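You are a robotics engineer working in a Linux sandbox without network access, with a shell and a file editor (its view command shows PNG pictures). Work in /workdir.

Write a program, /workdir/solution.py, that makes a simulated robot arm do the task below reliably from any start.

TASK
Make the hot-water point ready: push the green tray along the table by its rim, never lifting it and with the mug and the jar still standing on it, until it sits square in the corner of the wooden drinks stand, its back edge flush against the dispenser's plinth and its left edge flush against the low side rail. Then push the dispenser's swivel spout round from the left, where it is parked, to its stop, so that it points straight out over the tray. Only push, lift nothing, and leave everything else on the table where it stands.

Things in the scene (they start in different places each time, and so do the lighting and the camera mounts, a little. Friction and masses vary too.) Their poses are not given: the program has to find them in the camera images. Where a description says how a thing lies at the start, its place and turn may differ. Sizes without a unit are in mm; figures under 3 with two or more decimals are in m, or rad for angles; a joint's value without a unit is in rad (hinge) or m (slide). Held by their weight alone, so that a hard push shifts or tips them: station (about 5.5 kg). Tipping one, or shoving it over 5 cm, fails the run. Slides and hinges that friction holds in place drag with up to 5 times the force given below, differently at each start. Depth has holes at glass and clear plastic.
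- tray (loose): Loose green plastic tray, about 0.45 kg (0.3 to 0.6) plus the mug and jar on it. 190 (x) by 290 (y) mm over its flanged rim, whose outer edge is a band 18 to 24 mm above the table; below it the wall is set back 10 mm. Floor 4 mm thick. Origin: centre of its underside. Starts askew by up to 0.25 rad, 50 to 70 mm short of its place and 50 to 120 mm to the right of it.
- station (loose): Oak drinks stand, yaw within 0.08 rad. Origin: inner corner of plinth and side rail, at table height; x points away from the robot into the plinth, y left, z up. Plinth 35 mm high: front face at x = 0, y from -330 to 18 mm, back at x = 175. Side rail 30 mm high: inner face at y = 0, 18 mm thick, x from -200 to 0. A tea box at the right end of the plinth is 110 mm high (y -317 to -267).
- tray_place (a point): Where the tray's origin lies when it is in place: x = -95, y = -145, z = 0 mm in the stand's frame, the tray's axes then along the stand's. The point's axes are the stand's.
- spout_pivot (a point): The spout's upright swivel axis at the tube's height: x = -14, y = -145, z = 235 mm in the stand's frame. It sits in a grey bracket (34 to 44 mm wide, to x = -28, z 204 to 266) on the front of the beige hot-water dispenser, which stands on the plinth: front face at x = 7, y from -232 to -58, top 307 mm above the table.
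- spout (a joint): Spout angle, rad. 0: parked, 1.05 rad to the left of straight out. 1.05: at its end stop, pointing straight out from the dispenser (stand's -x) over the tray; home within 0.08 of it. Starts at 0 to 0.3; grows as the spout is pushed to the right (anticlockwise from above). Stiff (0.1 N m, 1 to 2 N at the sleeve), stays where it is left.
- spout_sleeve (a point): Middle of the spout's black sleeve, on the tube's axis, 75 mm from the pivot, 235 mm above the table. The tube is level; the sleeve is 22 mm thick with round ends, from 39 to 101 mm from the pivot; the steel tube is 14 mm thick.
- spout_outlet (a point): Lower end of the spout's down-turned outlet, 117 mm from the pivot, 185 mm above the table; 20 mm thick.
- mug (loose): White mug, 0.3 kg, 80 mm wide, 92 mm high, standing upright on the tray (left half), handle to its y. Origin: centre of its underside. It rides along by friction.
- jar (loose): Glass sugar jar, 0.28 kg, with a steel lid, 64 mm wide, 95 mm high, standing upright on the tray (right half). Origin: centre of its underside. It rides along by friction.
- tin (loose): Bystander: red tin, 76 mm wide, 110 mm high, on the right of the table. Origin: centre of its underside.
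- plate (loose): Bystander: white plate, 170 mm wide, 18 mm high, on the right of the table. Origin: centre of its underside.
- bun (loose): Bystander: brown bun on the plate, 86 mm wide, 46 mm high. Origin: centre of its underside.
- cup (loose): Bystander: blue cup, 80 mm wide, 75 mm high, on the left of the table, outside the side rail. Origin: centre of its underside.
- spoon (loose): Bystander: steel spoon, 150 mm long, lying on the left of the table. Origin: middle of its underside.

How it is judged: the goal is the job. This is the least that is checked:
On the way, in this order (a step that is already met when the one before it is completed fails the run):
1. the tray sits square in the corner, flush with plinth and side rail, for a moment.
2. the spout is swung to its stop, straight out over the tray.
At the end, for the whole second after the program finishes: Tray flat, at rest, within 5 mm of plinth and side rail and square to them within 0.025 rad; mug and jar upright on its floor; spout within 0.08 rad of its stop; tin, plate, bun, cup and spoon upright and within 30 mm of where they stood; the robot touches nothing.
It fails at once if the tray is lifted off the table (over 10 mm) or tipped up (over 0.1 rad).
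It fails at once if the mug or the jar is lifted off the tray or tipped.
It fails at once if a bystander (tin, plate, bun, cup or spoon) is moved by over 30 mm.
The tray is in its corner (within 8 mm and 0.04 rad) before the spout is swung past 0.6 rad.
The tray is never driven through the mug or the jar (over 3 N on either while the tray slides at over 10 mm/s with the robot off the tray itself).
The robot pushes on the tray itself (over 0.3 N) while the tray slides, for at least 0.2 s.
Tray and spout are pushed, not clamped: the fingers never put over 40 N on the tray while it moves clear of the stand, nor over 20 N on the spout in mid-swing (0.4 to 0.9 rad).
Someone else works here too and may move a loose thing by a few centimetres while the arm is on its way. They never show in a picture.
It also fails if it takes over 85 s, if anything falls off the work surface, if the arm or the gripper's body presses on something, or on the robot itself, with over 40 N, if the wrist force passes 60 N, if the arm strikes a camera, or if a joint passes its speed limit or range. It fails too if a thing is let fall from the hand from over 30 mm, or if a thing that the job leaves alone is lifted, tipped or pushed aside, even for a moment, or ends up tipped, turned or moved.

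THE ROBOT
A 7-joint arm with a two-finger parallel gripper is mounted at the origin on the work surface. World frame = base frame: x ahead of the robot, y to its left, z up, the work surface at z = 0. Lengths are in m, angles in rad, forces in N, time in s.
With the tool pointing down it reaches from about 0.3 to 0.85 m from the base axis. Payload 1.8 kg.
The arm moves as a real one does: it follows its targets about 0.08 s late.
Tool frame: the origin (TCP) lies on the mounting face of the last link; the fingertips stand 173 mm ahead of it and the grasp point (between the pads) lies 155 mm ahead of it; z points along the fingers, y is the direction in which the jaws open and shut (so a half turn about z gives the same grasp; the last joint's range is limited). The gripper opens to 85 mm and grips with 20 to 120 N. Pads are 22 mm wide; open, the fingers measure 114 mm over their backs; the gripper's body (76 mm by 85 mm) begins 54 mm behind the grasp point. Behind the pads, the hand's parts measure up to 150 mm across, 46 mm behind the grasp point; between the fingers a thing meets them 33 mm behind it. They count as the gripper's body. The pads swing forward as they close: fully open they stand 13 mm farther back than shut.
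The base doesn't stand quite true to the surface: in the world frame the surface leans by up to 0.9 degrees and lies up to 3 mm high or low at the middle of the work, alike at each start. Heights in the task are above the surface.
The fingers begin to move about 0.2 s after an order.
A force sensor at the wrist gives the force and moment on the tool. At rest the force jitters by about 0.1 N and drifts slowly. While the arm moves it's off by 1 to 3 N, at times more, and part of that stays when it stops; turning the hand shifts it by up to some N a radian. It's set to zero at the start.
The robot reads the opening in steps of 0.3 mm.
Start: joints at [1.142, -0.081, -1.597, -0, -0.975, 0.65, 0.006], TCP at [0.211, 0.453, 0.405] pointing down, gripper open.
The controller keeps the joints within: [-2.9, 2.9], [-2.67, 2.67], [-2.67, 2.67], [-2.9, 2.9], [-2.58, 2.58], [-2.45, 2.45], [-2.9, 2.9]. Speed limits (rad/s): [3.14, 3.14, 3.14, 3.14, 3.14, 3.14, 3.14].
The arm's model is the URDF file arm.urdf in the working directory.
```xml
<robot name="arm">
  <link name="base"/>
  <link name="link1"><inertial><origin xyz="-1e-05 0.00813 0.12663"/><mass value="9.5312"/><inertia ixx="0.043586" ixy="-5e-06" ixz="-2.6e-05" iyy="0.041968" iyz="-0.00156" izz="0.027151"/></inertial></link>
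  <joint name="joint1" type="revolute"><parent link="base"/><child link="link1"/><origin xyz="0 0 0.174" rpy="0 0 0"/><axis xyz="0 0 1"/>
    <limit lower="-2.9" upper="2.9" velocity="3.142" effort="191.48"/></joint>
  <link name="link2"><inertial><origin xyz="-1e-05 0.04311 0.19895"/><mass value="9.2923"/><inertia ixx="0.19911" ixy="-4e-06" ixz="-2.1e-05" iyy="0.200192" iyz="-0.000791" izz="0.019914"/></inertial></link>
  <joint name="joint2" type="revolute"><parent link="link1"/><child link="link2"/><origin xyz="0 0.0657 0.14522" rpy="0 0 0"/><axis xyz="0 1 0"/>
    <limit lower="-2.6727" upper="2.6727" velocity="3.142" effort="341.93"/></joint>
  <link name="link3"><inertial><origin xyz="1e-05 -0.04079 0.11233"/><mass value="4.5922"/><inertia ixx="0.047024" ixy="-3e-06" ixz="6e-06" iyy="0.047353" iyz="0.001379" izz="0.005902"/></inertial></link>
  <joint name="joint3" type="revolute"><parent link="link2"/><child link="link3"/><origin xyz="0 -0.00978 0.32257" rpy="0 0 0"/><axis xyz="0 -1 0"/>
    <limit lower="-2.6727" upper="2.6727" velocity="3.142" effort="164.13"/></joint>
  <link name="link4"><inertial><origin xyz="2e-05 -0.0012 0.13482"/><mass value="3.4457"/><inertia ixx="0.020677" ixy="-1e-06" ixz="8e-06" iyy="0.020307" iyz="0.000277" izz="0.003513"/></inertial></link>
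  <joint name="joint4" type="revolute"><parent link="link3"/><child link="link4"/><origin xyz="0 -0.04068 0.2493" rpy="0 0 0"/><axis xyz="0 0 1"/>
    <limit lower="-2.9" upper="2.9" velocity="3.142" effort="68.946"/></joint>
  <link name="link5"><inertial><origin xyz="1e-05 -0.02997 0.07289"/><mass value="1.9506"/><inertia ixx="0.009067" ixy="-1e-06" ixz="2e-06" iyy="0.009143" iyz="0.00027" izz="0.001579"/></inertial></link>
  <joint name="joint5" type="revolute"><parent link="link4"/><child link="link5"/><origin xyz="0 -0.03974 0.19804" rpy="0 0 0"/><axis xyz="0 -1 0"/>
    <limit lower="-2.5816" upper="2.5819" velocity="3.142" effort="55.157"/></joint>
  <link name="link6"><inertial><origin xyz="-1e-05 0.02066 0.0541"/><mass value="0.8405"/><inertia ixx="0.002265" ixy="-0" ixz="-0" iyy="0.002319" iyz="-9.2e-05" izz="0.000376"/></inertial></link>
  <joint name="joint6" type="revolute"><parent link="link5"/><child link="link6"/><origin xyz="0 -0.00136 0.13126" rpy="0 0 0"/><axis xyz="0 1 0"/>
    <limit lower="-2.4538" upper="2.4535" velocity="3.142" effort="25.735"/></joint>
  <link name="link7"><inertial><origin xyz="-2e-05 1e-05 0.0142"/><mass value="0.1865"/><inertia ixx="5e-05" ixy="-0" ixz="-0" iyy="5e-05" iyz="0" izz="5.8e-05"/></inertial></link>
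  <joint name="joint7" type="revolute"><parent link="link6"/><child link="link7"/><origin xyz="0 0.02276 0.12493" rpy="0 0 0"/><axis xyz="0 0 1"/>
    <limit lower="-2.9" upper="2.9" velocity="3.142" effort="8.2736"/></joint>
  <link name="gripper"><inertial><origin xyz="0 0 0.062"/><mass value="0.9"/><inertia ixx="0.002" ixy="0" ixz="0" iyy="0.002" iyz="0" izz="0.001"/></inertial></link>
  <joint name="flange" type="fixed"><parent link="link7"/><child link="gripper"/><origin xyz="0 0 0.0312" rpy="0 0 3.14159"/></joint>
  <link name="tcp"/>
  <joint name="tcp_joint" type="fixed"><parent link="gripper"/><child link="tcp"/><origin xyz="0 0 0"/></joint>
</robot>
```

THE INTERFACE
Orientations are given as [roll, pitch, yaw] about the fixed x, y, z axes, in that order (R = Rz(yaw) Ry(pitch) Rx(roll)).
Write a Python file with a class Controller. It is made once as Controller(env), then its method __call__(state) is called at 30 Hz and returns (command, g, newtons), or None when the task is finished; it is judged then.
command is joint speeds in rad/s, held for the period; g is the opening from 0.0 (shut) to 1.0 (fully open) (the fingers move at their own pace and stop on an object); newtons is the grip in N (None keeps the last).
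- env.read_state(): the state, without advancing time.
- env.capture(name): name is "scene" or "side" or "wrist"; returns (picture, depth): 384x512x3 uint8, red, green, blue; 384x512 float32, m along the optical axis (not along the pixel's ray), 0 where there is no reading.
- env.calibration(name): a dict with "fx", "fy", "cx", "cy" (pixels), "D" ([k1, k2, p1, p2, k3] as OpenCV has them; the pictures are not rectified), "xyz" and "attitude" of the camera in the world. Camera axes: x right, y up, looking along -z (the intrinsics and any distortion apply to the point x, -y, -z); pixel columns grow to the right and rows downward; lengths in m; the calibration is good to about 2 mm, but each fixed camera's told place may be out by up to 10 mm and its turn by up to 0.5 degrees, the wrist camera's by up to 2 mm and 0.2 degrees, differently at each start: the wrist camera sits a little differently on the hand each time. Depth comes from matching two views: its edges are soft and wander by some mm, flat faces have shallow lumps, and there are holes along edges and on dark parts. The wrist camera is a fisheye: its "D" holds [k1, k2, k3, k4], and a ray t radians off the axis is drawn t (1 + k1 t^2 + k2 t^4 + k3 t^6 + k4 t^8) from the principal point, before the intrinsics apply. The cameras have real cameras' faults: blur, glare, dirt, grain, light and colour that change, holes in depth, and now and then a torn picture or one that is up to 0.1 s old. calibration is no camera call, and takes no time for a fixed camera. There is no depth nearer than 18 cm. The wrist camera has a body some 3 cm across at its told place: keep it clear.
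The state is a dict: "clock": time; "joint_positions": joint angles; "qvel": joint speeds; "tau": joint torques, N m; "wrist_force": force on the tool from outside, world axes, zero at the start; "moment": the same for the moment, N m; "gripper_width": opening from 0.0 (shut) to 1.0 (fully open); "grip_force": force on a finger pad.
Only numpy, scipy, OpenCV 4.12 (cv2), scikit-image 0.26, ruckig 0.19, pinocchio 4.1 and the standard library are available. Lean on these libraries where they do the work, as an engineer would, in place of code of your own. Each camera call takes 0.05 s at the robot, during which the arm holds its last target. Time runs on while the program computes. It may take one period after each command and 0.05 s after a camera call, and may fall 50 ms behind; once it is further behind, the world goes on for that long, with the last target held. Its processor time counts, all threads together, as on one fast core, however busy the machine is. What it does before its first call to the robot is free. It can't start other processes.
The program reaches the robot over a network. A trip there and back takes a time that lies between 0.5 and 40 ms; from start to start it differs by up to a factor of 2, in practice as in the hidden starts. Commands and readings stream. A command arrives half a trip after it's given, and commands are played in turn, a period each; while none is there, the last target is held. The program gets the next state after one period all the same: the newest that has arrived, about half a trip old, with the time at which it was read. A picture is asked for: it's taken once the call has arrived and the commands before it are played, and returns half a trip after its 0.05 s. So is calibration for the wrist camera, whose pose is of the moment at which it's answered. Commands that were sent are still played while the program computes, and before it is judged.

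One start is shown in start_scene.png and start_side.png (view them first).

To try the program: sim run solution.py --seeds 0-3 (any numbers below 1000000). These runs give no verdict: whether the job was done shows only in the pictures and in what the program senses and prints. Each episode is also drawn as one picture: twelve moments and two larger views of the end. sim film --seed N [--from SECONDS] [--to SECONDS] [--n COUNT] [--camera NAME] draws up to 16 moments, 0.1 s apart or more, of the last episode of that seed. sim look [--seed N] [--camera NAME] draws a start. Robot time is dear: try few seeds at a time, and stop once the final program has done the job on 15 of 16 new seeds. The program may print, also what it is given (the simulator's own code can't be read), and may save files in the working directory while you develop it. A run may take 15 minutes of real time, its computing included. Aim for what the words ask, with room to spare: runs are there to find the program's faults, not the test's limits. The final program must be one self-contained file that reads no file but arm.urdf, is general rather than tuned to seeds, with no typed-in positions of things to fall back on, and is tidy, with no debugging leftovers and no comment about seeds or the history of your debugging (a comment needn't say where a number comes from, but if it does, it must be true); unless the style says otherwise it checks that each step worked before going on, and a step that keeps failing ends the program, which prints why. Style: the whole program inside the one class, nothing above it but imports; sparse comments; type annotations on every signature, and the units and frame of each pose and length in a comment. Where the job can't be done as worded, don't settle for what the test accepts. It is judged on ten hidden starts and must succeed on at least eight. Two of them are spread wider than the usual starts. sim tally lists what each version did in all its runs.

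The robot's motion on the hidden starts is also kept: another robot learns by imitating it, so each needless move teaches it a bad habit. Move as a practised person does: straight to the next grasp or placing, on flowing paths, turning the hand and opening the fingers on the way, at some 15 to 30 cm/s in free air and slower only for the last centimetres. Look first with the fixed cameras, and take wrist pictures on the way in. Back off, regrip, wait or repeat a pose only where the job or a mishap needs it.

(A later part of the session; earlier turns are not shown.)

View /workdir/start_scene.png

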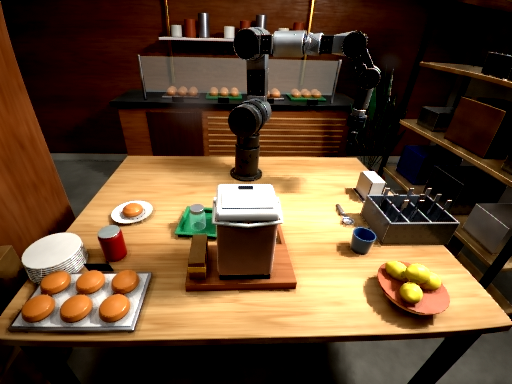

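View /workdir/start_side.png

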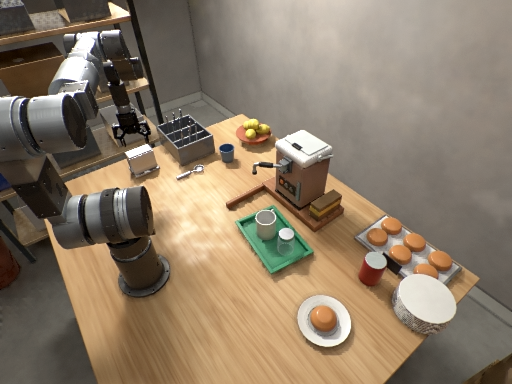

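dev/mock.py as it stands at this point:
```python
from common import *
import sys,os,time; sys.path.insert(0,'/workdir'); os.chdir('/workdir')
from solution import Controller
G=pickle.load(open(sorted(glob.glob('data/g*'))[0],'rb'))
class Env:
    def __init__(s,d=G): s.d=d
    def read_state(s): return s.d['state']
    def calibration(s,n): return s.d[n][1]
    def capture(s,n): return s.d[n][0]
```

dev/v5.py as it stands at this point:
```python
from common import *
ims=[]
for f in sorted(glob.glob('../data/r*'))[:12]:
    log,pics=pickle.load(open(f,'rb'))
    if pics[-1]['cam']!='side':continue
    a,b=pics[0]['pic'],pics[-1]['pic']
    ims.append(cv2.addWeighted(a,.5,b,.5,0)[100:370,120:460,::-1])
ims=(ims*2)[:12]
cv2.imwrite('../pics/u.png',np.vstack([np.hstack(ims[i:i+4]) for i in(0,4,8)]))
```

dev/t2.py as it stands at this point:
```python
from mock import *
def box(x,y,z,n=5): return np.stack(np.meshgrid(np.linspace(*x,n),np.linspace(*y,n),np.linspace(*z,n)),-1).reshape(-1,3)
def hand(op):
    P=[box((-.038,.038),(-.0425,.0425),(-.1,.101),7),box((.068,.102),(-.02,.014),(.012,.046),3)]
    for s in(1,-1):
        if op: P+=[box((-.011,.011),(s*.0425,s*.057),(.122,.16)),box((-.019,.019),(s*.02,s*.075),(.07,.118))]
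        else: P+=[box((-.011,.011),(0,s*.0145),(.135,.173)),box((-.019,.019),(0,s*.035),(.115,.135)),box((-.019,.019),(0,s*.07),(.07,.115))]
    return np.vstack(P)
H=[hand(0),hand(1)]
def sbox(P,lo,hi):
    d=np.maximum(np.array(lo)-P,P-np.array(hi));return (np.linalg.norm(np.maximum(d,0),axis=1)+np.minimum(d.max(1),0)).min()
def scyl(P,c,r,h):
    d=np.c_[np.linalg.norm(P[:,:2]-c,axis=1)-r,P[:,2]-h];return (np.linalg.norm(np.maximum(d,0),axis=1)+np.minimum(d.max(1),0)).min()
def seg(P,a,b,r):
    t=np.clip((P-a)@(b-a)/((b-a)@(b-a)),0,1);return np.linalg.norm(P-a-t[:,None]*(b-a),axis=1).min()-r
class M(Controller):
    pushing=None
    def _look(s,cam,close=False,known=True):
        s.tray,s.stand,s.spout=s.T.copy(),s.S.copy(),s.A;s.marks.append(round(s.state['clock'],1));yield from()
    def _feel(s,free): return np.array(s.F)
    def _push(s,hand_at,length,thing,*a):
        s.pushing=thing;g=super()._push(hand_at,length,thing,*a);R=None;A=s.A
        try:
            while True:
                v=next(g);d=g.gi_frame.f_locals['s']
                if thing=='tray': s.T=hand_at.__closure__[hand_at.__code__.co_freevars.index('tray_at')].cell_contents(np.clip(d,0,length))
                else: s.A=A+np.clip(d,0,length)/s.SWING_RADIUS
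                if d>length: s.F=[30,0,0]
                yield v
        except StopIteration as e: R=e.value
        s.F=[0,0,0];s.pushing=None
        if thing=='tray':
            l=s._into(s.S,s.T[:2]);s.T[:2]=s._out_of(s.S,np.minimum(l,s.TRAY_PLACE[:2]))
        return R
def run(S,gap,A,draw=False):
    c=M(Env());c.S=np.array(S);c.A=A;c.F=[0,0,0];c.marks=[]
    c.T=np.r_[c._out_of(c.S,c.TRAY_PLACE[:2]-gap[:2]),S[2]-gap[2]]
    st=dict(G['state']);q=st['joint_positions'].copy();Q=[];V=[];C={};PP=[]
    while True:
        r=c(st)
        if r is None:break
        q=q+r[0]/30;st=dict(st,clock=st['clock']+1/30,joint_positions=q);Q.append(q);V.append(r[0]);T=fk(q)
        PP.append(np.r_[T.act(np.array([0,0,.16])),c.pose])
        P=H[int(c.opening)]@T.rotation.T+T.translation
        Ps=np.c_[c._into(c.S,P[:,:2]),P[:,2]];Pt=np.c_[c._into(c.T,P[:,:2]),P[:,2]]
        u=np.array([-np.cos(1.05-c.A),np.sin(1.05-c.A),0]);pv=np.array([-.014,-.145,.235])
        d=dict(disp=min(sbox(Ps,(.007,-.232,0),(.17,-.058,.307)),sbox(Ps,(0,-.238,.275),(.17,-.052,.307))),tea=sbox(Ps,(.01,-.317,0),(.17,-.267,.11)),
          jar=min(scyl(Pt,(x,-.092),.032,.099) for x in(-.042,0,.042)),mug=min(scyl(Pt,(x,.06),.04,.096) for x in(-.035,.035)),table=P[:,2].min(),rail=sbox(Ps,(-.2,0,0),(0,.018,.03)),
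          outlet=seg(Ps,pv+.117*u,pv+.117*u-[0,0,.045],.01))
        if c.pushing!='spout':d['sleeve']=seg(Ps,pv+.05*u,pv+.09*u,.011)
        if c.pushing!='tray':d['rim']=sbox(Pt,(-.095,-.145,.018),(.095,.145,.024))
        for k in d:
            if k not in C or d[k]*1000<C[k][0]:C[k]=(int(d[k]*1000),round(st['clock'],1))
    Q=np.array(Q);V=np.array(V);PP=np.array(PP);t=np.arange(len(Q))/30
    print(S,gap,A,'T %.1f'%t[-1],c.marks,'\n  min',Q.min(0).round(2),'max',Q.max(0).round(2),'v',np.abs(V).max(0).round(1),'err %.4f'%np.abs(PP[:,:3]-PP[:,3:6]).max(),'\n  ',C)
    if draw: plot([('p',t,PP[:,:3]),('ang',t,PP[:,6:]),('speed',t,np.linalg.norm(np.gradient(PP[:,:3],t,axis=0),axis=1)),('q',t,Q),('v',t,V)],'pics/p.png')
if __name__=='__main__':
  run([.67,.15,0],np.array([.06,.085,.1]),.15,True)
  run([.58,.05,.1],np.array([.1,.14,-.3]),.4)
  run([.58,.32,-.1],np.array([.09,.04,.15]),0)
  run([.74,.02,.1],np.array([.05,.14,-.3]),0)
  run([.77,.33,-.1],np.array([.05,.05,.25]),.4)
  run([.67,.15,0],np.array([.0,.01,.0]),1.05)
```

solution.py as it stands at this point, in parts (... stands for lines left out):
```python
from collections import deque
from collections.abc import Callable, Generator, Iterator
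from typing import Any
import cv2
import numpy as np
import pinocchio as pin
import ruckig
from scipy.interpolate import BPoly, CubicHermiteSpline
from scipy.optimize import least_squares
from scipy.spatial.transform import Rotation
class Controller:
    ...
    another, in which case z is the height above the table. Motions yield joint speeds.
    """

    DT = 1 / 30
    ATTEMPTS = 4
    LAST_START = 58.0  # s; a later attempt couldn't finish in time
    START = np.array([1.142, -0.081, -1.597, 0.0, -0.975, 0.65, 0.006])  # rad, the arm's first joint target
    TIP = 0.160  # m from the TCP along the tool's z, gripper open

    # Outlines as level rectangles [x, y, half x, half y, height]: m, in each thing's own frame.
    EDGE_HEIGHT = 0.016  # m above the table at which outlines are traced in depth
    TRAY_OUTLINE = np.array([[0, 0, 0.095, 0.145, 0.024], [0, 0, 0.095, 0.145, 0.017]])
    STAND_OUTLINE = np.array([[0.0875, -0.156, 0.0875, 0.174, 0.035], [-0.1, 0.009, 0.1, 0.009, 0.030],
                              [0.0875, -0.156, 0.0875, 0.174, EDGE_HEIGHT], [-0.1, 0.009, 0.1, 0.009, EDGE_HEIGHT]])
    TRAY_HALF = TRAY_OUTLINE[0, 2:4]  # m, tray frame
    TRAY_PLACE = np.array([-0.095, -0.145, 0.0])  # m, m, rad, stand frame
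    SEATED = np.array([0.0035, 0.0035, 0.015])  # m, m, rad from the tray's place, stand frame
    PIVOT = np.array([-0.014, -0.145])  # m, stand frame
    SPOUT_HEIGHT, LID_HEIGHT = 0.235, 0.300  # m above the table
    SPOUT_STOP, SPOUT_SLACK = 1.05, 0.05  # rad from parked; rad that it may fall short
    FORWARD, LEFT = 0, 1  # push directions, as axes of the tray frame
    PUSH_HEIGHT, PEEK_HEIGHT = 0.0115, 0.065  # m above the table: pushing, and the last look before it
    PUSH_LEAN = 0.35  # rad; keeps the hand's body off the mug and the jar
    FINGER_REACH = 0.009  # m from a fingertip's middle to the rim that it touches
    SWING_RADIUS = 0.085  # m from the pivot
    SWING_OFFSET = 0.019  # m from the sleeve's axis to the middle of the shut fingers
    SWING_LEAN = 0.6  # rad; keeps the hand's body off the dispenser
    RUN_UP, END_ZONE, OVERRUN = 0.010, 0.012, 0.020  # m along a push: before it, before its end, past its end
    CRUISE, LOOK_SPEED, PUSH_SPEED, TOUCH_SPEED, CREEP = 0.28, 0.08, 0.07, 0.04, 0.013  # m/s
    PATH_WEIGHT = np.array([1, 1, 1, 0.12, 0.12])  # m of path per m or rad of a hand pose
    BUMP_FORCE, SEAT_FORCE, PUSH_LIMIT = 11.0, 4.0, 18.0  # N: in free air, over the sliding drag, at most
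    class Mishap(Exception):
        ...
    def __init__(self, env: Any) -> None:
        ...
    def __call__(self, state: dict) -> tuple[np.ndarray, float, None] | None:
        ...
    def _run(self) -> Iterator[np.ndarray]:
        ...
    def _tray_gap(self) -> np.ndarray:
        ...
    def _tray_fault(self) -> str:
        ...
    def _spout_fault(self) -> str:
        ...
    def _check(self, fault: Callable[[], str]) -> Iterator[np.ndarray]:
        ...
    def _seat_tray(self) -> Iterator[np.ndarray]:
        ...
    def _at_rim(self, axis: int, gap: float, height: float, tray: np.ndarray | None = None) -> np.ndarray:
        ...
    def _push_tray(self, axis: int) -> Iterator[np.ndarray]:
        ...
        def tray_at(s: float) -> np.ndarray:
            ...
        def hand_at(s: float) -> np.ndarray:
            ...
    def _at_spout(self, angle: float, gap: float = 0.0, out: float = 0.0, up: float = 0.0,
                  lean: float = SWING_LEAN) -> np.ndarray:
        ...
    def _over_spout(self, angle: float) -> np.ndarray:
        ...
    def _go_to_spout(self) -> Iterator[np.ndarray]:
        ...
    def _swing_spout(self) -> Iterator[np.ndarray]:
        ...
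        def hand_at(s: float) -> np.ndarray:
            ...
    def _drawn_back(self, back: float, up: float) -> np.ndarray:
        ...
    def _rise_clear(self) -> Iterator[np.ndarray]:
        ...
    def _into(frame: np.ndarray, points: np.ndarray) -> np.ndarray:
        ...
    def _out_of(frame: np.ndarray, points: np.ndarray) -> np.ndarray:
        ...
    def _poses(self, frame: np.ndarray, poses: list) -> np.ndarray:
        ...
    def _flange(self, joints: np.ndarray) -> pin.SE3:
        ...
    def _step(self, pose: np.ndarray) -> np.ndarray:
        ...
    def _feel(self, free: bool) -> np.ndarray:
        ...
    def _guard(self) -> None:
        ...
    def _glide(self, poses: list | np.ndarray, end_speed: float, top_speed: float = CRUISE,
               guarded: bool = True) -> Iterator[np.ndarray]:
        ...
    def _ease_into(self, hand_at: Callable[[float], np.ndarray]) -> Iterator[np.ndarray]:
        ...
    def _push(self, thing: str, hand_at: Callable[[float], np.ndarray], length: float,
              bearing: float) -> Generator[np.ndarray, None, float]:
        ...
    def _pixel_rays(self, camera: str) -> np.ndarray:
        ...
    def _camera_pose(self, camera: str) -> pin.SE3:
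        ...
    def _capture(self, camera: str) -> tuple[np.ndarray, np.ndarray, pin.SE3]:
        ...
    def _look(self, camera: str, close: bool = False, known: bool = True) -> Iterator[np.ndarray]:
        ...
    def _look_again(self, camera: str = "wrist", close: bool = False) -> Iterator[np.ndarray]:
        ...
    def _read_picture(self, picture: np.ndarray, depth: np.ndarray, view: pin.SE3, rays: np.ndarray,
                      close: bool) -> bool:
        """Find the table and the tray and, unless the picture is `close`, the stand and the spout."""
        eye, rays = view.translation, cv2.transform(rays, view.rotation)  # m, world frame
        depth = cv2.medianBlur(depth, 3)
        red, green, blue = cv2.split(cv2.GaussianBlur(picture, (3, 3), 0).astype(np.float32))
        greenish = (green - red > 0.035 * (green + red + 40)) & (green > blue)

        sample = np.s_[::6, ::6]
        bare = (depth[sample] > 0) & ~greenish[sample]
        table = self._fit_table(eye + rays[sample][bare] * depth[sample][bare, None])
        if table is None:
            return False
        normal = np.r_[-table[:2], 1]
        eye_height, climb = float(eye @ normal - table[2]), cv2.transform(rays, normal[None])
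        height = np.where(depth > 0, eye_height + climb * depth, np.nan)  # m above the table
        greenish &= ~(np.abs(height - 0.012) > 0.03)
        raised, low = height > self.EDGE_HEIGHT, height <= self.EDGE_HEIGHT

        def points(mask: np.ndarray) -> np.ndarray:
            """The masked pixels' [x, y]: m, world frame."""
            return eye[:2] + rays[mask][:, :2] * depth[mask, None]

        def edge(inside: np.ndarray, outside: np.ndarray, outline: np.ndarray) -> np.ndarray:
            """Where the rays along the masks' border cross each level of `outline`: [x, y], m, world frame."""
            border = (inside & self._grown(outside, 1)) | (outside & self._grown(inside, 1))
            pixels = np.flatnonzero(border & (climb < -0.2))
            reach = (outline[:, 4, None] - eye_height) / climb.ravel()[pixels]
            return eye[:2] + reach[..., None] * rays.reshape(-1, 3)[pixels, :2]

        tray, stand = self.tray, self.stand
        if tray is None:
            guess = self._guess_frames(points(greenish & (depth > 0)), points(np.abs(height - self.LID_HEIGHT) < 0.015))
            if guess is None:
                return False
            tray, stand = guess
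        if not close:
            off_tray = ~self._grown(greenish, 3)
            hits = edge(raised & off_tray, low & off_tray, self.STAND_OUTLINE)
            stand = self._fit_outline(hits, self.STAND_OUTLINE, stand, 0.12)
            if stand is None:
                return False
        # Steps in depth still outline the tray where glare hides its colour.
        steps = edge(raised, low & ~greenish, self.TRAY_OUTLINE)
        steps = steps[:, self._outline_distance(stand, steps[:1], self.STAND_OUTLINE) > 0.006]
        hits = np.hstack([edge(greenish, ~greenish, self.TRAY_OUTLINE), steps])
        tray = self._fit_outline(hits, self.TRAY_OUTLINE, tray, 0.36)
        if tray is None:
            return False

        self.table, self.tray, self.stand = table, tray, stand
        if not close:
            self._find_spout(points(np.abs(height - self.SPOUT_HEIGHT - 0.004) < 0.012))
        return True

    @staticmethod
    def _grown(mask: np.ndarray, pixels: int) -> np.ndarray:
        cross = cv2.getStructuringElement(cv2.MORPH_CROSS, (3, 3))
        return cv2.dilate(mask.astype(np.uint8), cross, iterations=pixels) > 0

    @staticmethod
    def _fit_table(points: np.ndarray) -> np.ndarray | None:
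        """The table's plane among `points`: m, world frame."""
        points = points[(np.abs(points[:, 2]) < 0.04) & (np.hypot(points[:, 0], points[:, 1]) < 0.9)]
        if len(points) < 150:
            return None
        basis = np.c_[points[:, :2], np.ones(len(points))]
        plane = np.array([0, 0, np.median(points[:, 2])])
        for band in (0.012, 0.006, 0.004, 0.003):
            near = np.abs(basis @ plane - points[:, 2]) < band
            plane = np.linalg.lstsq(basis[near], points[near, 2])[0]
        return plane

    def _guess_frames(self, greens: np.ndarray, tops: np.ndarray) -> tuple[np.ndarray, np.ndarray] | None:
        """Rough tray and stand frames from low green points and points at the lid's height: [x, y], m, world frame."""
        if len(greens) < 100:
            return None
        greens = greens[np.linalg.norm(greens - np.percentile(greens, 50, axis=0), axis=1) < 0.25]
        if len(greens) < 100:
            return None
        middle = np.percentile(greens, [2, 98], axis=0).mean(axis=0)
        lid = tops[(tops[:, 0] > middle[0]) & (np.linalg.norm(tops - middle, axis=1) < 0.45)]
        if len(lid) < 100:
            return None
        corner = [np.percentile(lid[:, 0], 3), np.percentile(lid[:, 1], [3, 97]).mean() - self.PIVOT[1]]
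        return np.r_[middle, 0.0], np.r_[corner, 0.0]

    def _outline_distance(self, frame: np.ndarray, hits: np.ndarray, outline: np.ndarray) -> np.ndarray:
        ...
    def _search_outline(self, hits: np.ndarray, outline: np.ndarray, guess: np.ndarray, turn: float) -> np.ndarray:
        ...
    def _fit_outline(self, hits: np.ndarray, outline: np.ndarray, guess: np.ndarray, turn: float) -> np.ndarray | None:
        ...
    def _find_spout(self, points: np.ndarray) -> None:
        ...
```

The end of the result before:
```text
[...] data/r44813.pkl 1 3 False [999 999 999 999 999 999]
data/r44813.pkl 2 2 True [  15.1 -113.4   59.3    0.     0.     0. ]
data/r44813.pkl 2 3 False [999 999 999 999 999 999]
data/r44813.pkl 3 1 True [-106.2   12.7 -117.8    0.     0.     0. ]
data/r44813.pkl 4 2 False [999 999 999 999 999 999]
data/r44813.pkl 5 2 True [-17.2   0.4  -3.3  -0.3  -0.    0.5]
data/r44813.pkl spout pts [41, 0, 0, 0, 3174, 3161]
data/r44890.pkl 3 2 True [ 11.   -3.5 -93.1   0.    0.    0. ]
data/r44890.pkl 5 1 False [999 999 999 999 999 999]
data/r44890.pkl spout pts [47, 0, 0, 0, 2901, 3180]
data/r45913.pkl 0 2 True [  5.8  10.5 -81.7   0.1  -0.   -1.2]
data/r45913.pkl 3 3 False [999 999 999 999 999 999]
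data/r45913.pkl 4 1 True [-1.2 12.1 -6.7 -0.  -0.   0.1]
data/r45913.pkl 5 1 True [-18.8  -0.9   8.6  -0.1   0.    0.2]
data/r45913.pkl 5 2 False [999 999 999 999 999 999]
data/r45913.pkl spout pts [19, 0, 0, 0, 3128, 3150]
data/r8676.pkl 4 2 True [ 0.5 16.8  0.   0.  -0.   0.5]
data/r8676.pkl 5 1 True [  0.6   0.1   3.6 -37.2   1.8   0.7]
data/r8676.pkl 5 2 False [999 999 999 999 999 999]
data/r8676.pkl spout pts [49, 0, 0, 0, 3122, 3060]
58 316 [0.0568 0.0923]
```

```bash
cd /workdir/dev; cat > t4.py <<'E'
from mock import *
import collections
c=Controller(Env())
def degrade(p,k,rng):
    p=p.astype(float)
    if 'c' in k:p=p*rng.uniform(.88,1.12,3)
    if 'e' in k:p=cv2.GaussianBlur(p,(0,0),rng.uniform(.3,1.2))*rng.uniform(.5,1.5)+rng.normal(0,3,p.shape)
    if 'g' in k:
        v,u=np.mgrid[:384,:512];w=rng.uniform(0,.75)*np.exp(-((u-rng.uniform(150,400))**2+(v-rng.uniform(80,280))**2)/rng.uniform(20,70)**2/2)[...,None]
        p=p*(1-w)+200*w
    if 'G' in k:p=np.repeat(p.mean(2,keepdims=True),3,2)
    return np.clip(p,0,255).astype(np.uint8)
D=[pickle.load(open(f,'rb'))[1] for f in sorted(glob.glob('data/r*'))][:14]
for k in sys.argv[1:]:
    rng=np.random.default_rng(1);out=[];N=0;E=[]
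    for j,pics in enumerate(D):
        for i,p in enumerate(pics):
            if p['cam']=='side' and (i or 'G' in k):continue
            c.tray,c.stand=p['prior'];close=p['a'][0]
            if 'p' in k and c.tray is not None:
                a=rng.uniform(0,6.3);c.tray=c.tray+[.05*np.cos(a),.05*np.sin(a),rng.uniform(-.2,.2)]
                if not close:a=rng.uniform(0,6.3);c.stand=c.stand+[.04*np.cos(a),.04*np.sin(a),rng.uniform(-.08,.08)]
            ok=c._read_picture(degrade(p['pic'],k,rng),p['dep'],pin.SE3(p['view']),c.rays[p['cam']],close);N+=1
            e=np.r_[c.tray-p['post'][0],c.stand-p['post'][1]]*1000 if ok else np.full(6,999)
            if np.abs(e[[0,1,3,4]]).max()>(3 if i else 8) or np.abs(e[[2,5]]).max()>(15 if i else 50):out.append('%d.%d:%s'%(j,i,e.round().astype(int).tolist() if ok else 'none'))
            elif i:E.append(e)
    print(k,len(out),'of',N,'rms',np.sqrt(np.mean(np.square(E),0)).round(1),*out)
E
export OMP_NUM_THREADS=1; for k in "p c" "e g" "pceg G"; do timeout 600 python t4.py $k & done; wait
```

```text
p 1 of 79 rms [0.1 0.1 0.8 0.1 0.  0.3] 9.5:[0, 0, -1, -62, 2, 1]
c 5 of 79 rms [0.5 0.4 2.8 0.1 0.  0.3] 0.4:[1, 19, -1, 0, 0, 0] 2.4:none 4.3:[6, -4, -65, 0, 0, 0] 9.1:none 11.3:none
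pceg 16 of 79 rms [0.5 0.4 2.6 0.1 0.1 0.3] 0.3:none 0.4:[7, 110, 0, 0, 0, 0] 2.0:[-96, -418, 408, 0, 0, 0] 3.1:[-1, 8, 28, 0, 0, 0] 4.2:[-15, -35, 226, 0, 0, 0] 4.4:none 5.2:[3, -125, -120, 0, 0, 0] 7.4:[3, 52, -4, 0, 0, 0] 7.5:[0, 0, 2, -79, 5, -1] 8.0:none 8.3:[-71, 4, 10, 0, 0, 0] 9.1:none 9.2:none 9.3:none 10.5:none 12.5:none
G 37 of 66 rms [0.4 1.2 2.2 0.1 0.2 0.6] 0.4:[1, 0, -1, -14, 1, -3] 0.5:[0, -17, 0, -15, 1, 1] 1.4:[8, 0, 79, -15, -1, 4] 1.5:[0, 18, -2, -16, -1, -1] 2.3:[14, 19, 0, 0, 0, 0] 2.4:[14, 20, 0, 0, 0, 0] 2.5:[1, 1, -6, -13, 0, -4] 2.6:[0, 2, -3, -15, -1, -2] 3.4:[1, 0, -2, -17, -32, -12] 3.5:[15, -18, -4, -16, 1, 1] 4.1:[-1, -16, 4, 0, 0, -1] 4.3:[7, -19, 83, 0, 0, 0] 4.4:[16, -18, -10, -13, 1, -1] 4.5:[1, 1, -2, -16, 1, -1] 5.4:[1, 0, 2, -12, -36, 6] 5.5:[1, 1, 0, -16, -1, 0] 6.3:[9, -3, -74, 0, 0, 0] 6.4:[16, 18, 0, -15, -33, 4] 6.5:[17, 17, -1, -15, 0, 0] 7.1:[-3, -16, 3, 0, 0, -1] 7.3:[16, 19, 1, 0, 0, 0] 7.4:none 7.5:[14, -18, -2, -16, 1, 1] 8.4:[1, 1, 1, -14, 1, 0] 8.5:[0, -17, 0, -15, 1, 0] 9.1:[2, -16, -1, 0, 0, 1] 9.4:[10, 0, 83, -13, 1, -3] 9.5:[0, 1, -1, -14, 0, 0] 10.3:[-1, -20, 2, 0, 0, 0] 10.4:[6, -37, -84, -14, 1, 1] 10.5:[0, -18, -1, -15, 1, -1] 11.3:[15, 2, 0, 0, 0, 0] 11.4:[1, 0, -2, -13, 0, -9] 11.5:[1, -17, 2, -16, 0, 0] 12.3:[15, 1, -1, 0, 0, 0] 12.4:none 12.5:[1, 1, 4, -15, 1, -1]
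e 0 of 79 rms [0.1 0.1 1.1 0.1 0.  0.3]
g 0 of 79 rms [0.1 0.2 1.  0.1 0.  0.3]
```

```bash
cd /workdir; python - <<'E'
s=open('solution.py').read()
def rep(a,b,n=1):
    global s
    assert s.count(a)==n,a
    s=s.replace(a,b)
rep('''        red, green, blue = cv2.split(cv2.GaussianBlur(picture, (3, 3), 0).astype(np.float32))
        greenish = (green - red > 0.035 * (green + red + 40)) & (green > blue)

        sample = np.s_[::6, ::6]
        bare = (depth[sample] > 0) & ~greenish[sample]
        table = self._fit_table(eye + rays[sample][bare] * depth[sample][bare, None])
        if table is None:
            return False
''','''        red, green, blue = cv2.split(cv2.GaussianBlur(picture, (3, 3), 0).astype(np.float32))
        tint = (green - red) / (green + red + 40)

        sample = np.s_[::6, ::6]
        cloud = eye + rays[sample] * depth[sample][..., None]  # m, world frame
        on_table = (np.abs(cloud[..., 2]) < 0.04) & (np.hypot(cloud[..., 0], cloud[..., 1]) < 0.9)
        if on_table.sum() < 300:
            return False
        wood = np.percentile(tint[sample][on_table], 30)
        greenish = (tint > max(0.035, wood + 0.1)) & (green > 0.9 * blue)
        table = self._fit_table(cloud[on_table & ~greenish[sample]])
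''')
rep('''    def _fit_table(points: np.ndarray) -> np.ndarray | None:
        """The table's plane among `points`: m, world frame."""
        points = points[(np.abs(points[:, 2]) < 0.04) & (np.hypot(points[:, 0], points[:, 1]) < 0.9)]
        if len(points) < 150:
            return None
''','''    def _fit_table(points: np.ndarray) -> np.ndarray:
        """The plane that most of `points` lie on: m, world frame."""
''')
rep('''        raised, low = height > self.EDGE_HEIGHT, height <= self.EDGE_HEIGHT
''','''        raised, low = height > self.EDGE_HEIGHT, height <= self.EDGE_HEIGHT
        usable = (climb < -0.2) & ~self._grown(height > 0.055, 3)  # clear of tall things' outlines
''')
rep("border & (climb < -0.2)","border & usable")
rep("np.percentile(greens, 50, axis=0)","np.median(greens, axis=0)")
open('solution.py','w').write(s)
E
cd dev; export OMP_NUM_THREADS=1; for k in "p n" "c pc" "e g" "pceg"; do timeout 600 python t4.py $k & done; wait
cat > t5.py <<'E'
from mock import *
class C(Controller):
    def _search_outline(s,h,o,g,t):
        b=super()._search_outline(h,o,g,t)
        sc=lambda f:np.maximum(.01-np.abs(s._outline_distance(f,h,o)),0).sum()*100
        m=[max(sc(np.r_[s._out_of(b,d*np.eye(2)[k]),b[2]]) for d in np.r_[-.064:-.015:.008,.016:.065:.008]) for k in(0,1)]
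        s.out.append('%d(%d,%d)'%(sc(b),sc(b)-m[0],sc(b)-m[1]));return b
c=C(Env())
for f in sorted(glob.glob('data/r*')):
    c.out=[]
    for i,p in enumerate(pickle.load(open(f,'rb'))[1]):
        if p['cam']=='side' and i:continue
        c.tray,c.stand=p['prior'];c._read_picture(p['pic'],p['dep'],pin.SE3(p['view']),c.rays[p['cam']],p['a'][0]);c.out.append('|')
    print(*c.out)
for f in sorted(glob.glob('data/g*')):
    c=C(Env(pickle.load(open(f,'rb'))));c.out=[];print(c._read_picture(*c._capture('side'),c.rays['side'],False),c._tray_gap(),*c.out)
E
python t5.py
```

```text
p 0 of 79 rms [0.3 0.3 1.4 0.1 0.1 0.6]
n 0 of 79 rms [0.3 0.2 2.  0.1 0.1 0.6]
pceg 5 of 79 rms [0.5 0.5 2.3 0.1 0.1 0.6] 0.4:[6, 101, 5, 0, 0, 1] 5.5:none 7.4:none 7.5:[0, 0, 2, -80, 5, 0] 8.3:[-78, 6, -31, 0, 0, 0]
c 1 of 79 rms [0.3 0.4 2.6 0.1 0.1 0.5] 9.5:[-39, 2, -2, 0, 0, 0]
pc 0 of 79 rms [0.4 0.4 1.8 0.1 0.  0.5]
e 4 of 79 rms [0.3 0.3 1.6 0.1 0.1 0.6] 3.4:[2, 29, 1, 0, 0, 1] 6.4:[1, 66, 3, 0, 0, 0] 8.3:[-69, 4, -13, 0, 0, 0] 9.4:[1, 20, 5, 0, 0, -1]
g 0 of 79 rms [0.4 0.3 1.5 0.1 0.1 0.6]
126(50,49) 99(66,28) | 124(56,35) 108(71,24) | 126(74,31) | 73(22,37) | 146(35,91) 100(51,36) | 111(11,45) 103(48,53) |
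129(51,52) 105(61,42) | 135(106,17) 120(73,35) | 139(79,53) | 100(56,32) | 110(33,59) 120(82,31) | 132(20,74) 128(67,55) |
130(42,64) 111(69,40) | 145(56,52) 112(65,28) | 102(46,37) | 86(36,30) | 92(42,32) | 125(38,71) 113(79,19) | 112(18,59) 134(76,54) |
122(41,51) 96(58,31) | 129(94,18) 104(70,25) | 122(73,30) | 100(48,29) | 102(24,52) 75(51,15) | 130(17,71) 77(26,35) |
123(45,40) 114(66,45) | 164(94,25) 98(61,24) | 119(63,41) | 67(33,19) | 119(31,58) 100(69,19) | 114(15,60) 83(26,44) |
133(40,65) 102(42,56) | 141(70,41) 57(21,11) | 121(66,33) | 88(36,21) | 98(38,43) 119(74,40) | 132(18,77) 115(58,52) |
121(42,53) 102(39,55) | 153(63,53) 74(38,17) | 116(78,21) | 92(27,48) | 120(35,66) 60(37,11) | 116(16,60) 108(50,50) |
88(28,39) 127(83,43) | 150(79,36) 104(68,30) | 112(63,36) | 64(27,19) | 143(35,87) 92(61,19) | 111(10,57) 143(75,65) |
121(42,37) 103(66,33) | 151(74,48) 130(88,31) | 118(71,29) | 56(14,19) | 124(34,71) 116(77,29) | 111(13,58) 121(52,63) |
128(47,53) 134(80,48) | 160(141,17) 72(29,26) | 61(30,12) | 74(20,35) | 137(28,90) 61(25,16) | 123(16,63) 134(58,73) |
122(47,52) 119(76,43) | 139(76,32) 113(75,30) | 101(58,23) | 86(46,26) | 110(31,63) 101(55,34) | 106(9,56) 124(44,79) |
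124(45,51) 65(20,25) | 143(76,18) 119(68,40) | 121(78,19) | 89(38,38) | 119(36,68) 113(62,38) | 138(23,65) 125(49,69) |
140(51,66) 108(62,41) | 157(73,48) 104(66,27) | 113(65,25) | 99(34,44) | 109(38,51) 104(62,33) | 131(12,69) 132(61,66) |
True [ 0.0612  0.0803 -0.0831] 125(38,49) 69(30,19)
True [0.0679 0.0714 0.0439] 134(47,61) 109(55,48)
True [ 0.05    0.1114 -0.2087] 132(44,58) 101(55,34)
True [ 0.0518  0.0755 -0.1957] 125(44,40) 121(73,47)
True [ 0.0661  0.0743 -0.1948] 123(40,53) 107(65,39)
True [0.0688 0.0678 0.0305] 115(38,46) 95(52,38)
True [0.06   0.0658 0.0174] 114(42,53) 110(59,44)
True [0.0565 0.1059 0.1179] 100(40,40) 122(84,36)
True [ 0.0626  0.0593 -0.0133] 126(50,49) 103(60,37)
True [ 0.0512  0.0758 -0.0189] 125(42,52) 120(65,53)
True [ 0.0578  0.0729 -0.1066] 111(32,38) 105(48,47)
True [0.0621 0.0905 0.2299] 117(38,51) 109(70,35)
True [ 0.0616  0.063  -0.1923] 130(51,56) 98(63,33)
True [ 0.0515  0.121  -0.1489] 129(45,53) 125(77,43)
True [0.0622 0.0902 0.1938] 121(43,46) 111(70,40)
True [0.0521 0.061  0.2311] 130(43,58) 110(68,40)
```

```bash
cd /workdir/dev; cat > t6.py <<'E'
exec(open('t4.py').read().split('for k in sys.argv')[0])
class C(Controller):
    def _fit_outline(s,h,o,g,t):
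        r=super()._fit_outline(h,o,g,t);s.H.append((h,o,r));return r
c=C(Env());ims=[]
for k in sys.argv[1:]:
    rng=np.random.default_rng(1)
    for j,pics in enumerate(D):
        for i,p in enumerate(pics):
            if p['cam']=='side' and i:continue
            c.tray,c.stand=p['prior'];close=p['a'][0];c.H=[]
            if 'p' in k and c.tray is not None:
                a=rng.uniform(0,6.3);c.tray=c.tray+[.05*np.cos(a),.05*np.sin(a),rng.uniform(-.2,.2)]
                if not close:a=rng.uniform(0,6.3);c.stand=c.stand+[.04*np.cos(a),.04*np.sin(a),rng.uniform(-.08,.08)]
            im=degrade(p['pic'],k,rng);ok=c._read_picture(im,p['dep'],pin.SE3(p['view']),c.rays[p['cam']],close)
            e=np.r_[c.tray-p['post'][0],c.stand-p['post'][1]]*1000 if ok else np.full(6,999)
            if np.abs(e[[0,1,3,4]]).max()>8:
                v=np.zeros((384,512,3),np.uint8);o=p['post'][0][:2]
                for (h,ol,r),col in zip(c.H[::-1],[(0,255,0),(255,200,0)]):
                    for x,y in h[0]-o:
                        a,b=int(256-y*700),int(220-x*700)
                        if 0<=a<512 and 0<=b<384:v[b,a]=col
                ims.append(np.hstack([im[...,::-1],v]))
ims=(ims*8)[:8];cv2.imwrite('pics/u.png',np.vstack([np.hstack(ims[i:i+2]) for i in(0,2,4,6)]))
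E
python t6.py e pceg
```

View /workdir/pics/u.png

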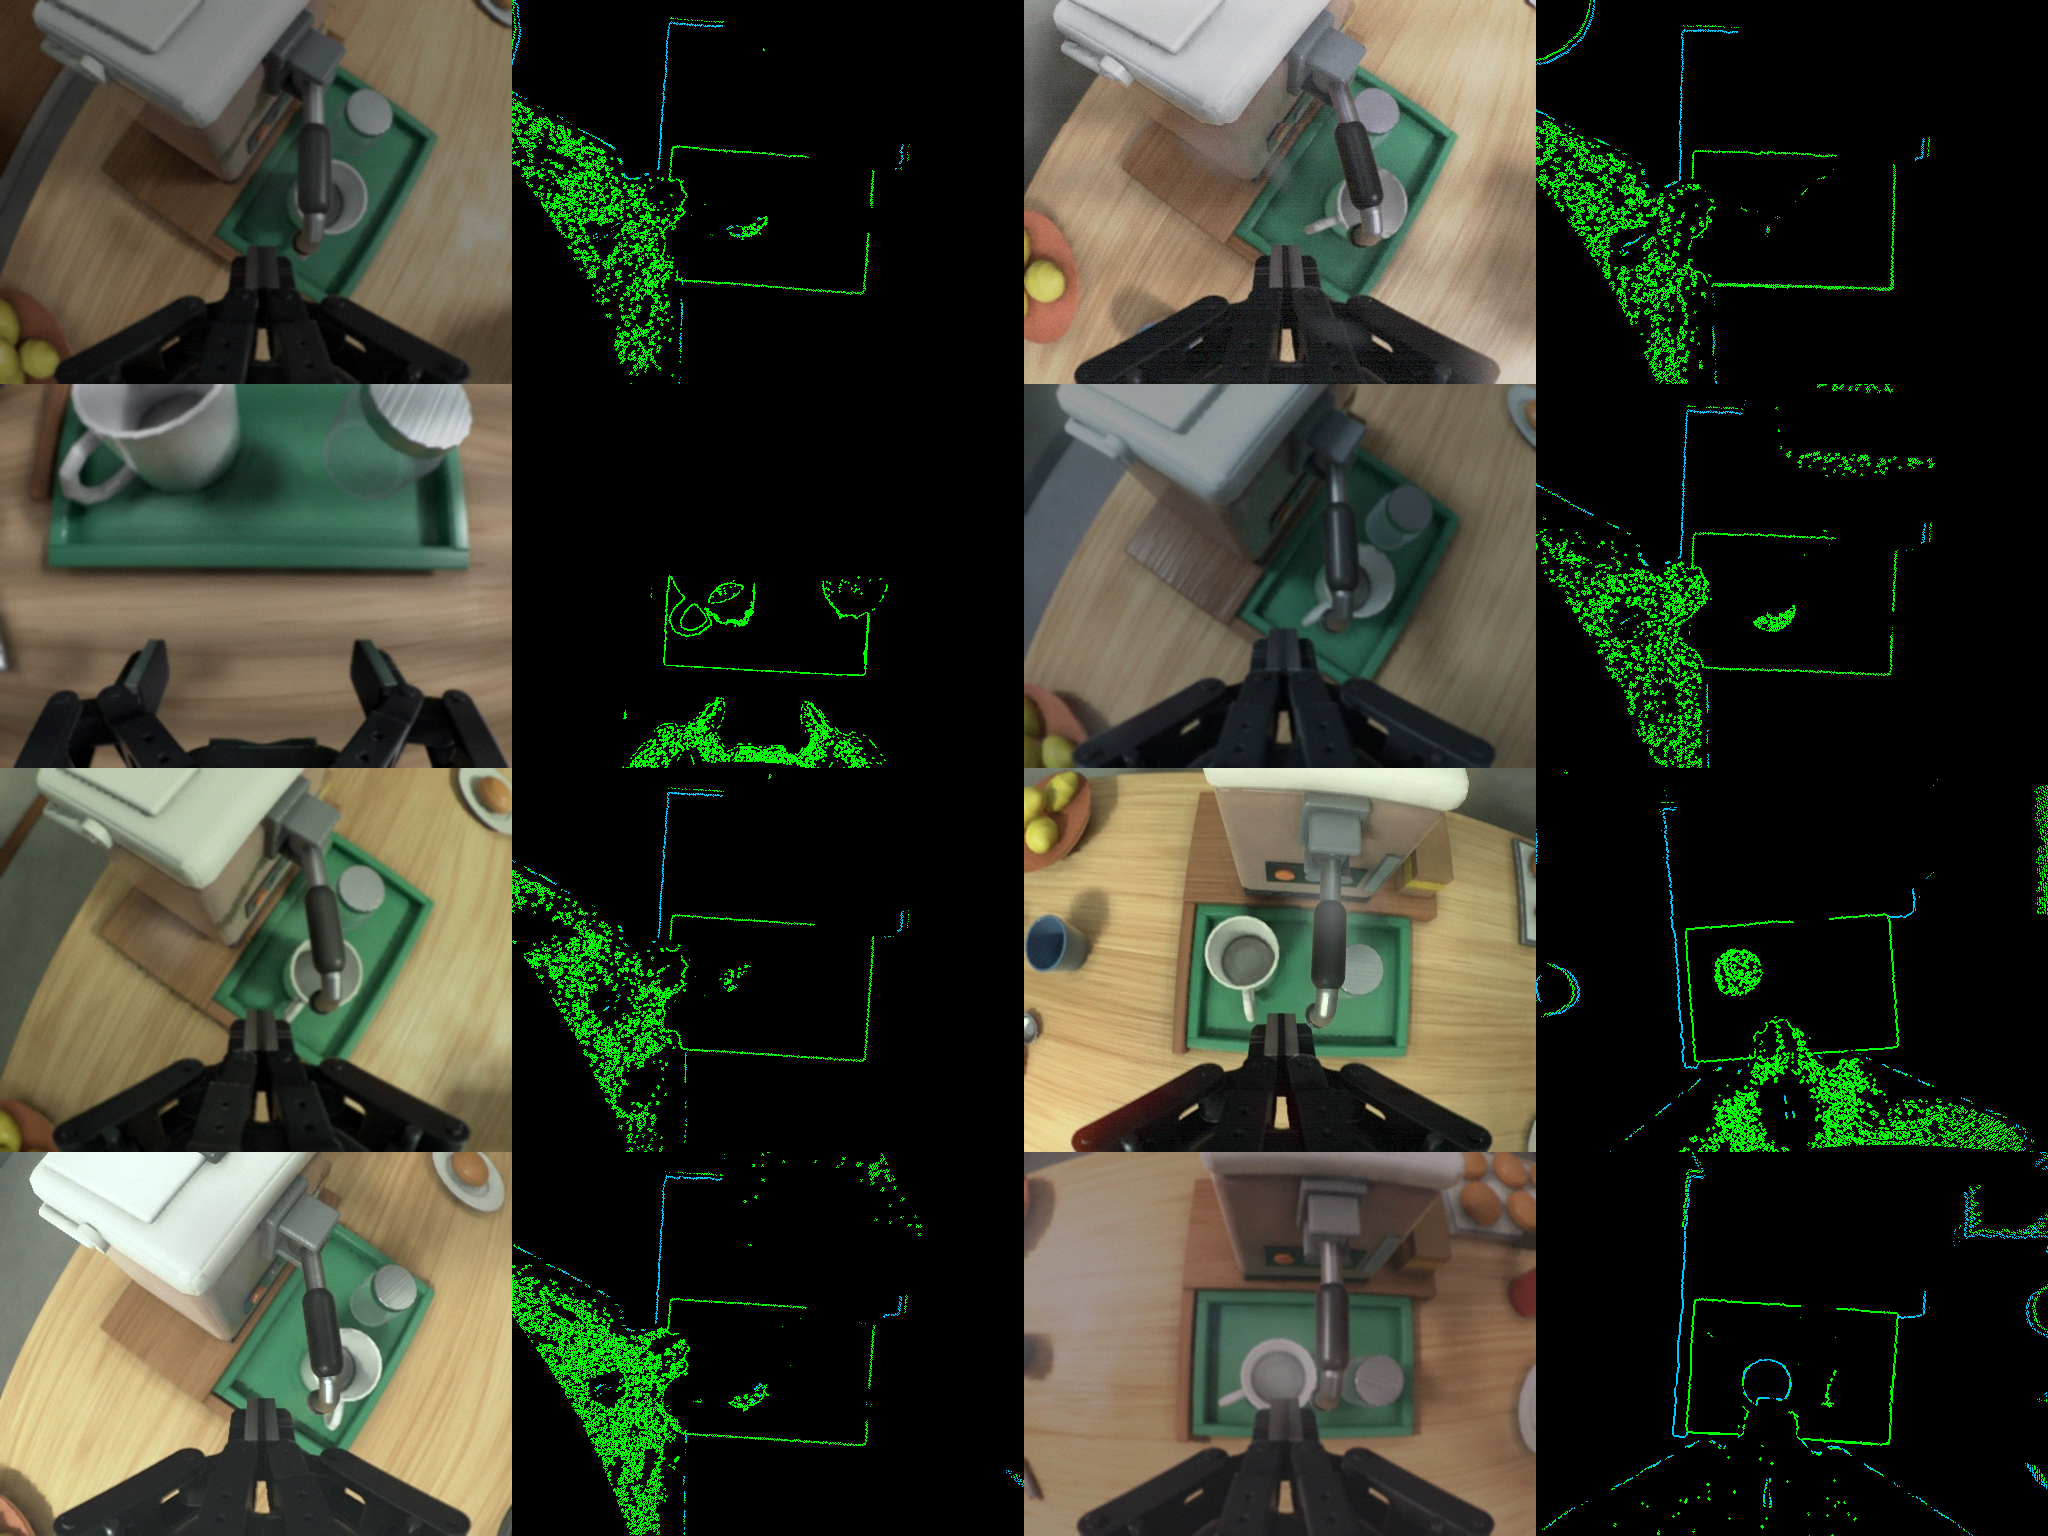

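```bash
cd /workdir; python - <<'E'
s=open('solution.py').read()
def rep(a,b,n=1):
    global s
    assert s.count(a)==n,a
    s=s.replace(a,b)
rep('''        usable = (climb < -0.2) & ~self._grown(height > 0.055, 3)  # clear of tall things' outlines
''','''        clutter = height > 0.055
        clutter[self.HAND_ROW:] |= depth[self.HAND_ROW:] == 0
        usable = (climb < -0.2) & ~self._grown(clutter, 3)
''')
rep('''    TIP = 0.160  # m from the TCP along the tool's z, gripper open
''','''    TIP = 0.160  # m from the TCP along the tool's z, gripper open
    HAND_ROW = 235  # from this picture row down, the wrist camera sees the hand, too near for depth
''')
rep('''            stand = self._fit_outline(hits, self.STAND_OUTLINE, stand, 0.12)
''','''            hits = hits[:, self._outline_distance(tray, hits[:1], self.TRAY_OUTLINE) > -0.02]
            stand = self._fit_outline(hits, self.STAND_OUTLINE, stand, 0.12)
''')
rep("greenish = (tint > max(0.035, wood + 0.1)) & (green > 0.9 * blue)","greenish = (tint > max(0.035, wood + 0.1)) & (green > 0.95 * blue)")
open('solution.py','w').write(s)
E
cd dev; export OMP_NUM_THREADS=1; for k in "p n" "c pc" "e g" "pceg ceg"; do timeout 600 python t4.py $k & done; wait; python t5.py | head -13
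sed -i 's/def _push(s,hand_at,length,thing,\*a)/def _push(s,thing,hand_at,length,*a)/; s/super()._push(hand_at,length,thing,\*a)/super()._push(thing,hand_at,length,*a)/' t2.py; timeout 200 python -u t2.py | grep -v Done
```

```text
p 0 of 79 rms [0.3 0.3 1.3 0.1 0.1 0.6]
n 0 of 79 rms [0.3 0.3 1.1 0.1 0.1 0.6]
c 1 of 79 rms [0.4 0.5 1.7 0.1 0.1 0.6] 4.3:[7, -3, -53, 0, 0, 0]
pc 0 of 79 rms [0.3 0.4 1.7 0.1 0.1 0.8]
e 0 of 79 rms [0.3 0.3 1.6 0.1 0.1 0.6]
g 0 of 79 rms [0.4 0.4 1.4 0.1 0.1 0.6]
pceg 2 of 79 rms [0.5 0.5 2.  0.1 0.1 0.7] 8.0:[63, 64, -201, 3, 0, -2] 9.2:[-2, 64, -47, 0, 0, 0]
ceg 1 of 79 rms [0.4 0.5 2.1 0.1 0.1 0.6] 6.0:none
126(50,49) 99(66,28) | 132(69,39) 125(88,33) | 165(86,77) | 88(34,40) | 177(47,112) 132(77,53) | 133(20,59) 161(65,97) |
129(51,52) 105(61,42) | 155(119,23) 142(91,50) | 150(71,77) | 118(60,53) | 163(42,104) 141(102,38) | 175(21,86) 144(70,62) |
130(42,64) 111(69,40) | 154(57,52) 142(98,40) | 115(50,54) | 88(48,26) | 105(60,36) | 169(40,112) 139(94,40) | 159(19,85) 152(84,68) |
122(41,51) 96(58,31) | 143(105,22) 120(82,36) | 152(82,66) | 108(57,34) | 145(43,74) 147(109,35) | 173(21,89) 157(76,80) |
123(45,40) 114(66,45) | 170(91,39) 122(78,37) | 117(59,50) | 70(39,18) | 147(38,77) 112(78,32) | 151(18,85) 91(25,49) |
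133(40,65) 102(42,56) | 154(77,47) 120(83,30) | 162(83,77) | 99(44,35) | 150(46,84) 155(91,63) | 176(23,96) 154(67,82) |
121(42,53) 102(39,55) | 166(73,62) 134(93,39) | 169(87,77) | 107(52,48) | 158(38,96) 133(97,34) | 144(19,77) 129(62,63) |
88(28,39) 127(83,43) | 167(89,47) 128(88,37) | 120(69,48) | 73(42,16) | 167(44,103) 115(84,28) | 139(17,74) 156(78,78) |
118(43,37) 103(66,33) | 157(73,54) 141(103,33) | 159(79,76) | 82(34,36) | 149(35,98) 139(102,34) | 132(16,70) 149(63,86) |
128(47,53) 134(80,48) | 161(141,18) 103(65,33) | 146(78,62) | 98(37,46) | 170(38,116) 81(43,23) | 175(24,86) 157(63,93) |
122(47,52) 119(76,43) | 151(80,37) 128(92,31) | 122(66,48) | 101(63,24) | 153(36,98) 118(78,33) | 130(17,66) 136(48,87) |
124(45,51) 65(20,25) | 155(83,19) 132(86,45) | 159(82,75) | 109(59,43) | 168(39,105) 137(74,62) | 175(21,85) 154(71,85) |
140(51,66) 108(62,41) | 172(81,57) 128(86,38) | 160(90,67) | 111(57,39) | 146(41,84) 119(75,37) | 178(20,92) 151(73,81) |
[0.67, 0.15, 0] [0.06  0.085 0.1  ] 0.15 T 17.1 [0.0, 2.5, 3.9, 8.8, 13.3, 17.1] 
  min [-0.71 -0.64 -2.38 -0.6  -1.17 -0.25 -2.24] max [ 1.14  0.46 -1.33  0.38 -0.75  0.76  1.53] v [1.  1.3 1.  0.8 0.5 0.8 2. ] err 0.0041 
   {'disp': (23, 13.9), 'tea': (78, 6.9), 'jar': (12, 5.1), 'mug': (17, 11.3), 'table': (4, 4.7), 'rail': (70, 11.0), 'outlet': (-5, 16.3), 'sleeve': (-6, 16.2), 'rim': (0, 7.0)}
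[0.58, 0.05, 0.1] [ 0.1   0.14 -0.3 ] 0.4 T 18.5 [0.0, 2.8, 4.4, 9.9, 14.8, 18.5] 
  min [-1.02 -0.84 -2.52 -0.5  -1.42 -0.32 -2.78] max [ 1.14  0.77 -1.01  0.36 -0.52  1.12  1.3 ] v [1.3 1.4 1.  1.2 1.  1.  2.2] err 0.0037 
   {'disp': (30, 15.2), 'tea': (110, 7.7), 'jar': (12, 5.5), 'mug': (16, 11.0), 'table': (4, 5.2), 'rail': (68, 12.8), 'outlet': (-5, 16.7), 'sleeve': (-5, 17.7), 'rim': (0, 8.2)}
[0.58, 0.32, -0.1] [0.09 0.04 0.15] 0 T 16.7 [0.0, 1.7, 2.9, 7.6, 12.7, 16.7] 
  min [-0.54 -0.96 -2.54 -0.6  -1.69 -0.47 -1.95] max [ 1.17  0.41 -1.15  0.37 -0.97  0.8   1.97] v [1.3 1.4 1.  0.7 1.3 1.2 2.1] err 0.0036 
   {'disp': (13, 13.3), 'tea': (116, 4.8), 'jar': (13, 4.1), 'mug': (17, 10.6), 'table': (4, 9.7), 'rail': (72, 10.3), 'outlet': (-5, 15.9), 'sleeve': (-7, 15.9), 'rim': (0, 5.3)}
[0.74, 0.02, 0.1] [ 0.05  0.14 -0.3 ] 0 T 18.9 [0.0, 3.1, 4.9, 10.4, 14.9, 18.9] 
  min [-0.7  -0.51 -2.24 -0.59 -1.05  0.2  -2.58] max [1.14 1.61 0.12 0.38 0.1  1.98 1.34] v [1.  1.8 2.3 1.1 1.4 1.6 1.9] err 0.0249 
   {'disp': (13, 15.6), 'tea': (76, 7.9), 'jar': (12, 6.0), 'mug': (16, 12.9), 'table': (2, 5.8), 'rail': (68, 12.8), 'outlet': (-6, 17.0), 'sleeve': (-5, 18.1), 'rim': (0, 8.7)}
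[0.77, 0.33, -0.1] [0.05 0.05 0.25] 0.4 T 16.0 [0.0, 2.1, 3.4, 7.9, 12.4, 16.1] 
  min [-0.32 -0.31 -2.19 -0.61 -0.98  0.12 -1.8 ] max [ 1.14  0.74 -0.75  0.4  -0.24  1.37  1.67] v [0.8 1.1 1.3 0.7 1.  1.3 2. ] err 0.0048 
   {'disp': (30, 12.7), 'tea': (77, 5.3), 'jar': (13, 4.7), 'mug': (17, 10.3), 'table': (3, 5.7), 'rail': (71, 10.1), 'outlet': (-6, 15.2), 'sleeve': (-7, 15.2), 'rim': (0, 5.9)}
[0.67, 0.15, 0] [0.   0.01 0.  ] 1.05 T 11.1 [0.0, 2.5, 3.8, 7.5, 11.2] 
  min [-0.58 -0.56 -2.3  -0.45 -1.09 -0.12 -2.16] max [ 1.14  0.55 -1.35  0.38 -0.73  0.78  1.49] v [1.  1.2 1.1 0.6 0.5 0.7 2. ] err 0.0039 
   {'disp': (43, 11.2), 'tea': (31, 4.6), 'jar': (12, 5.0), 'mug': (17, 9.1), 'table': (4, 4.6), 'rail': (72, 9.0), 'outlet': (14, 9.1), 'sleeve': (52, 2.2), 'rim': (0, 5.7)}
```

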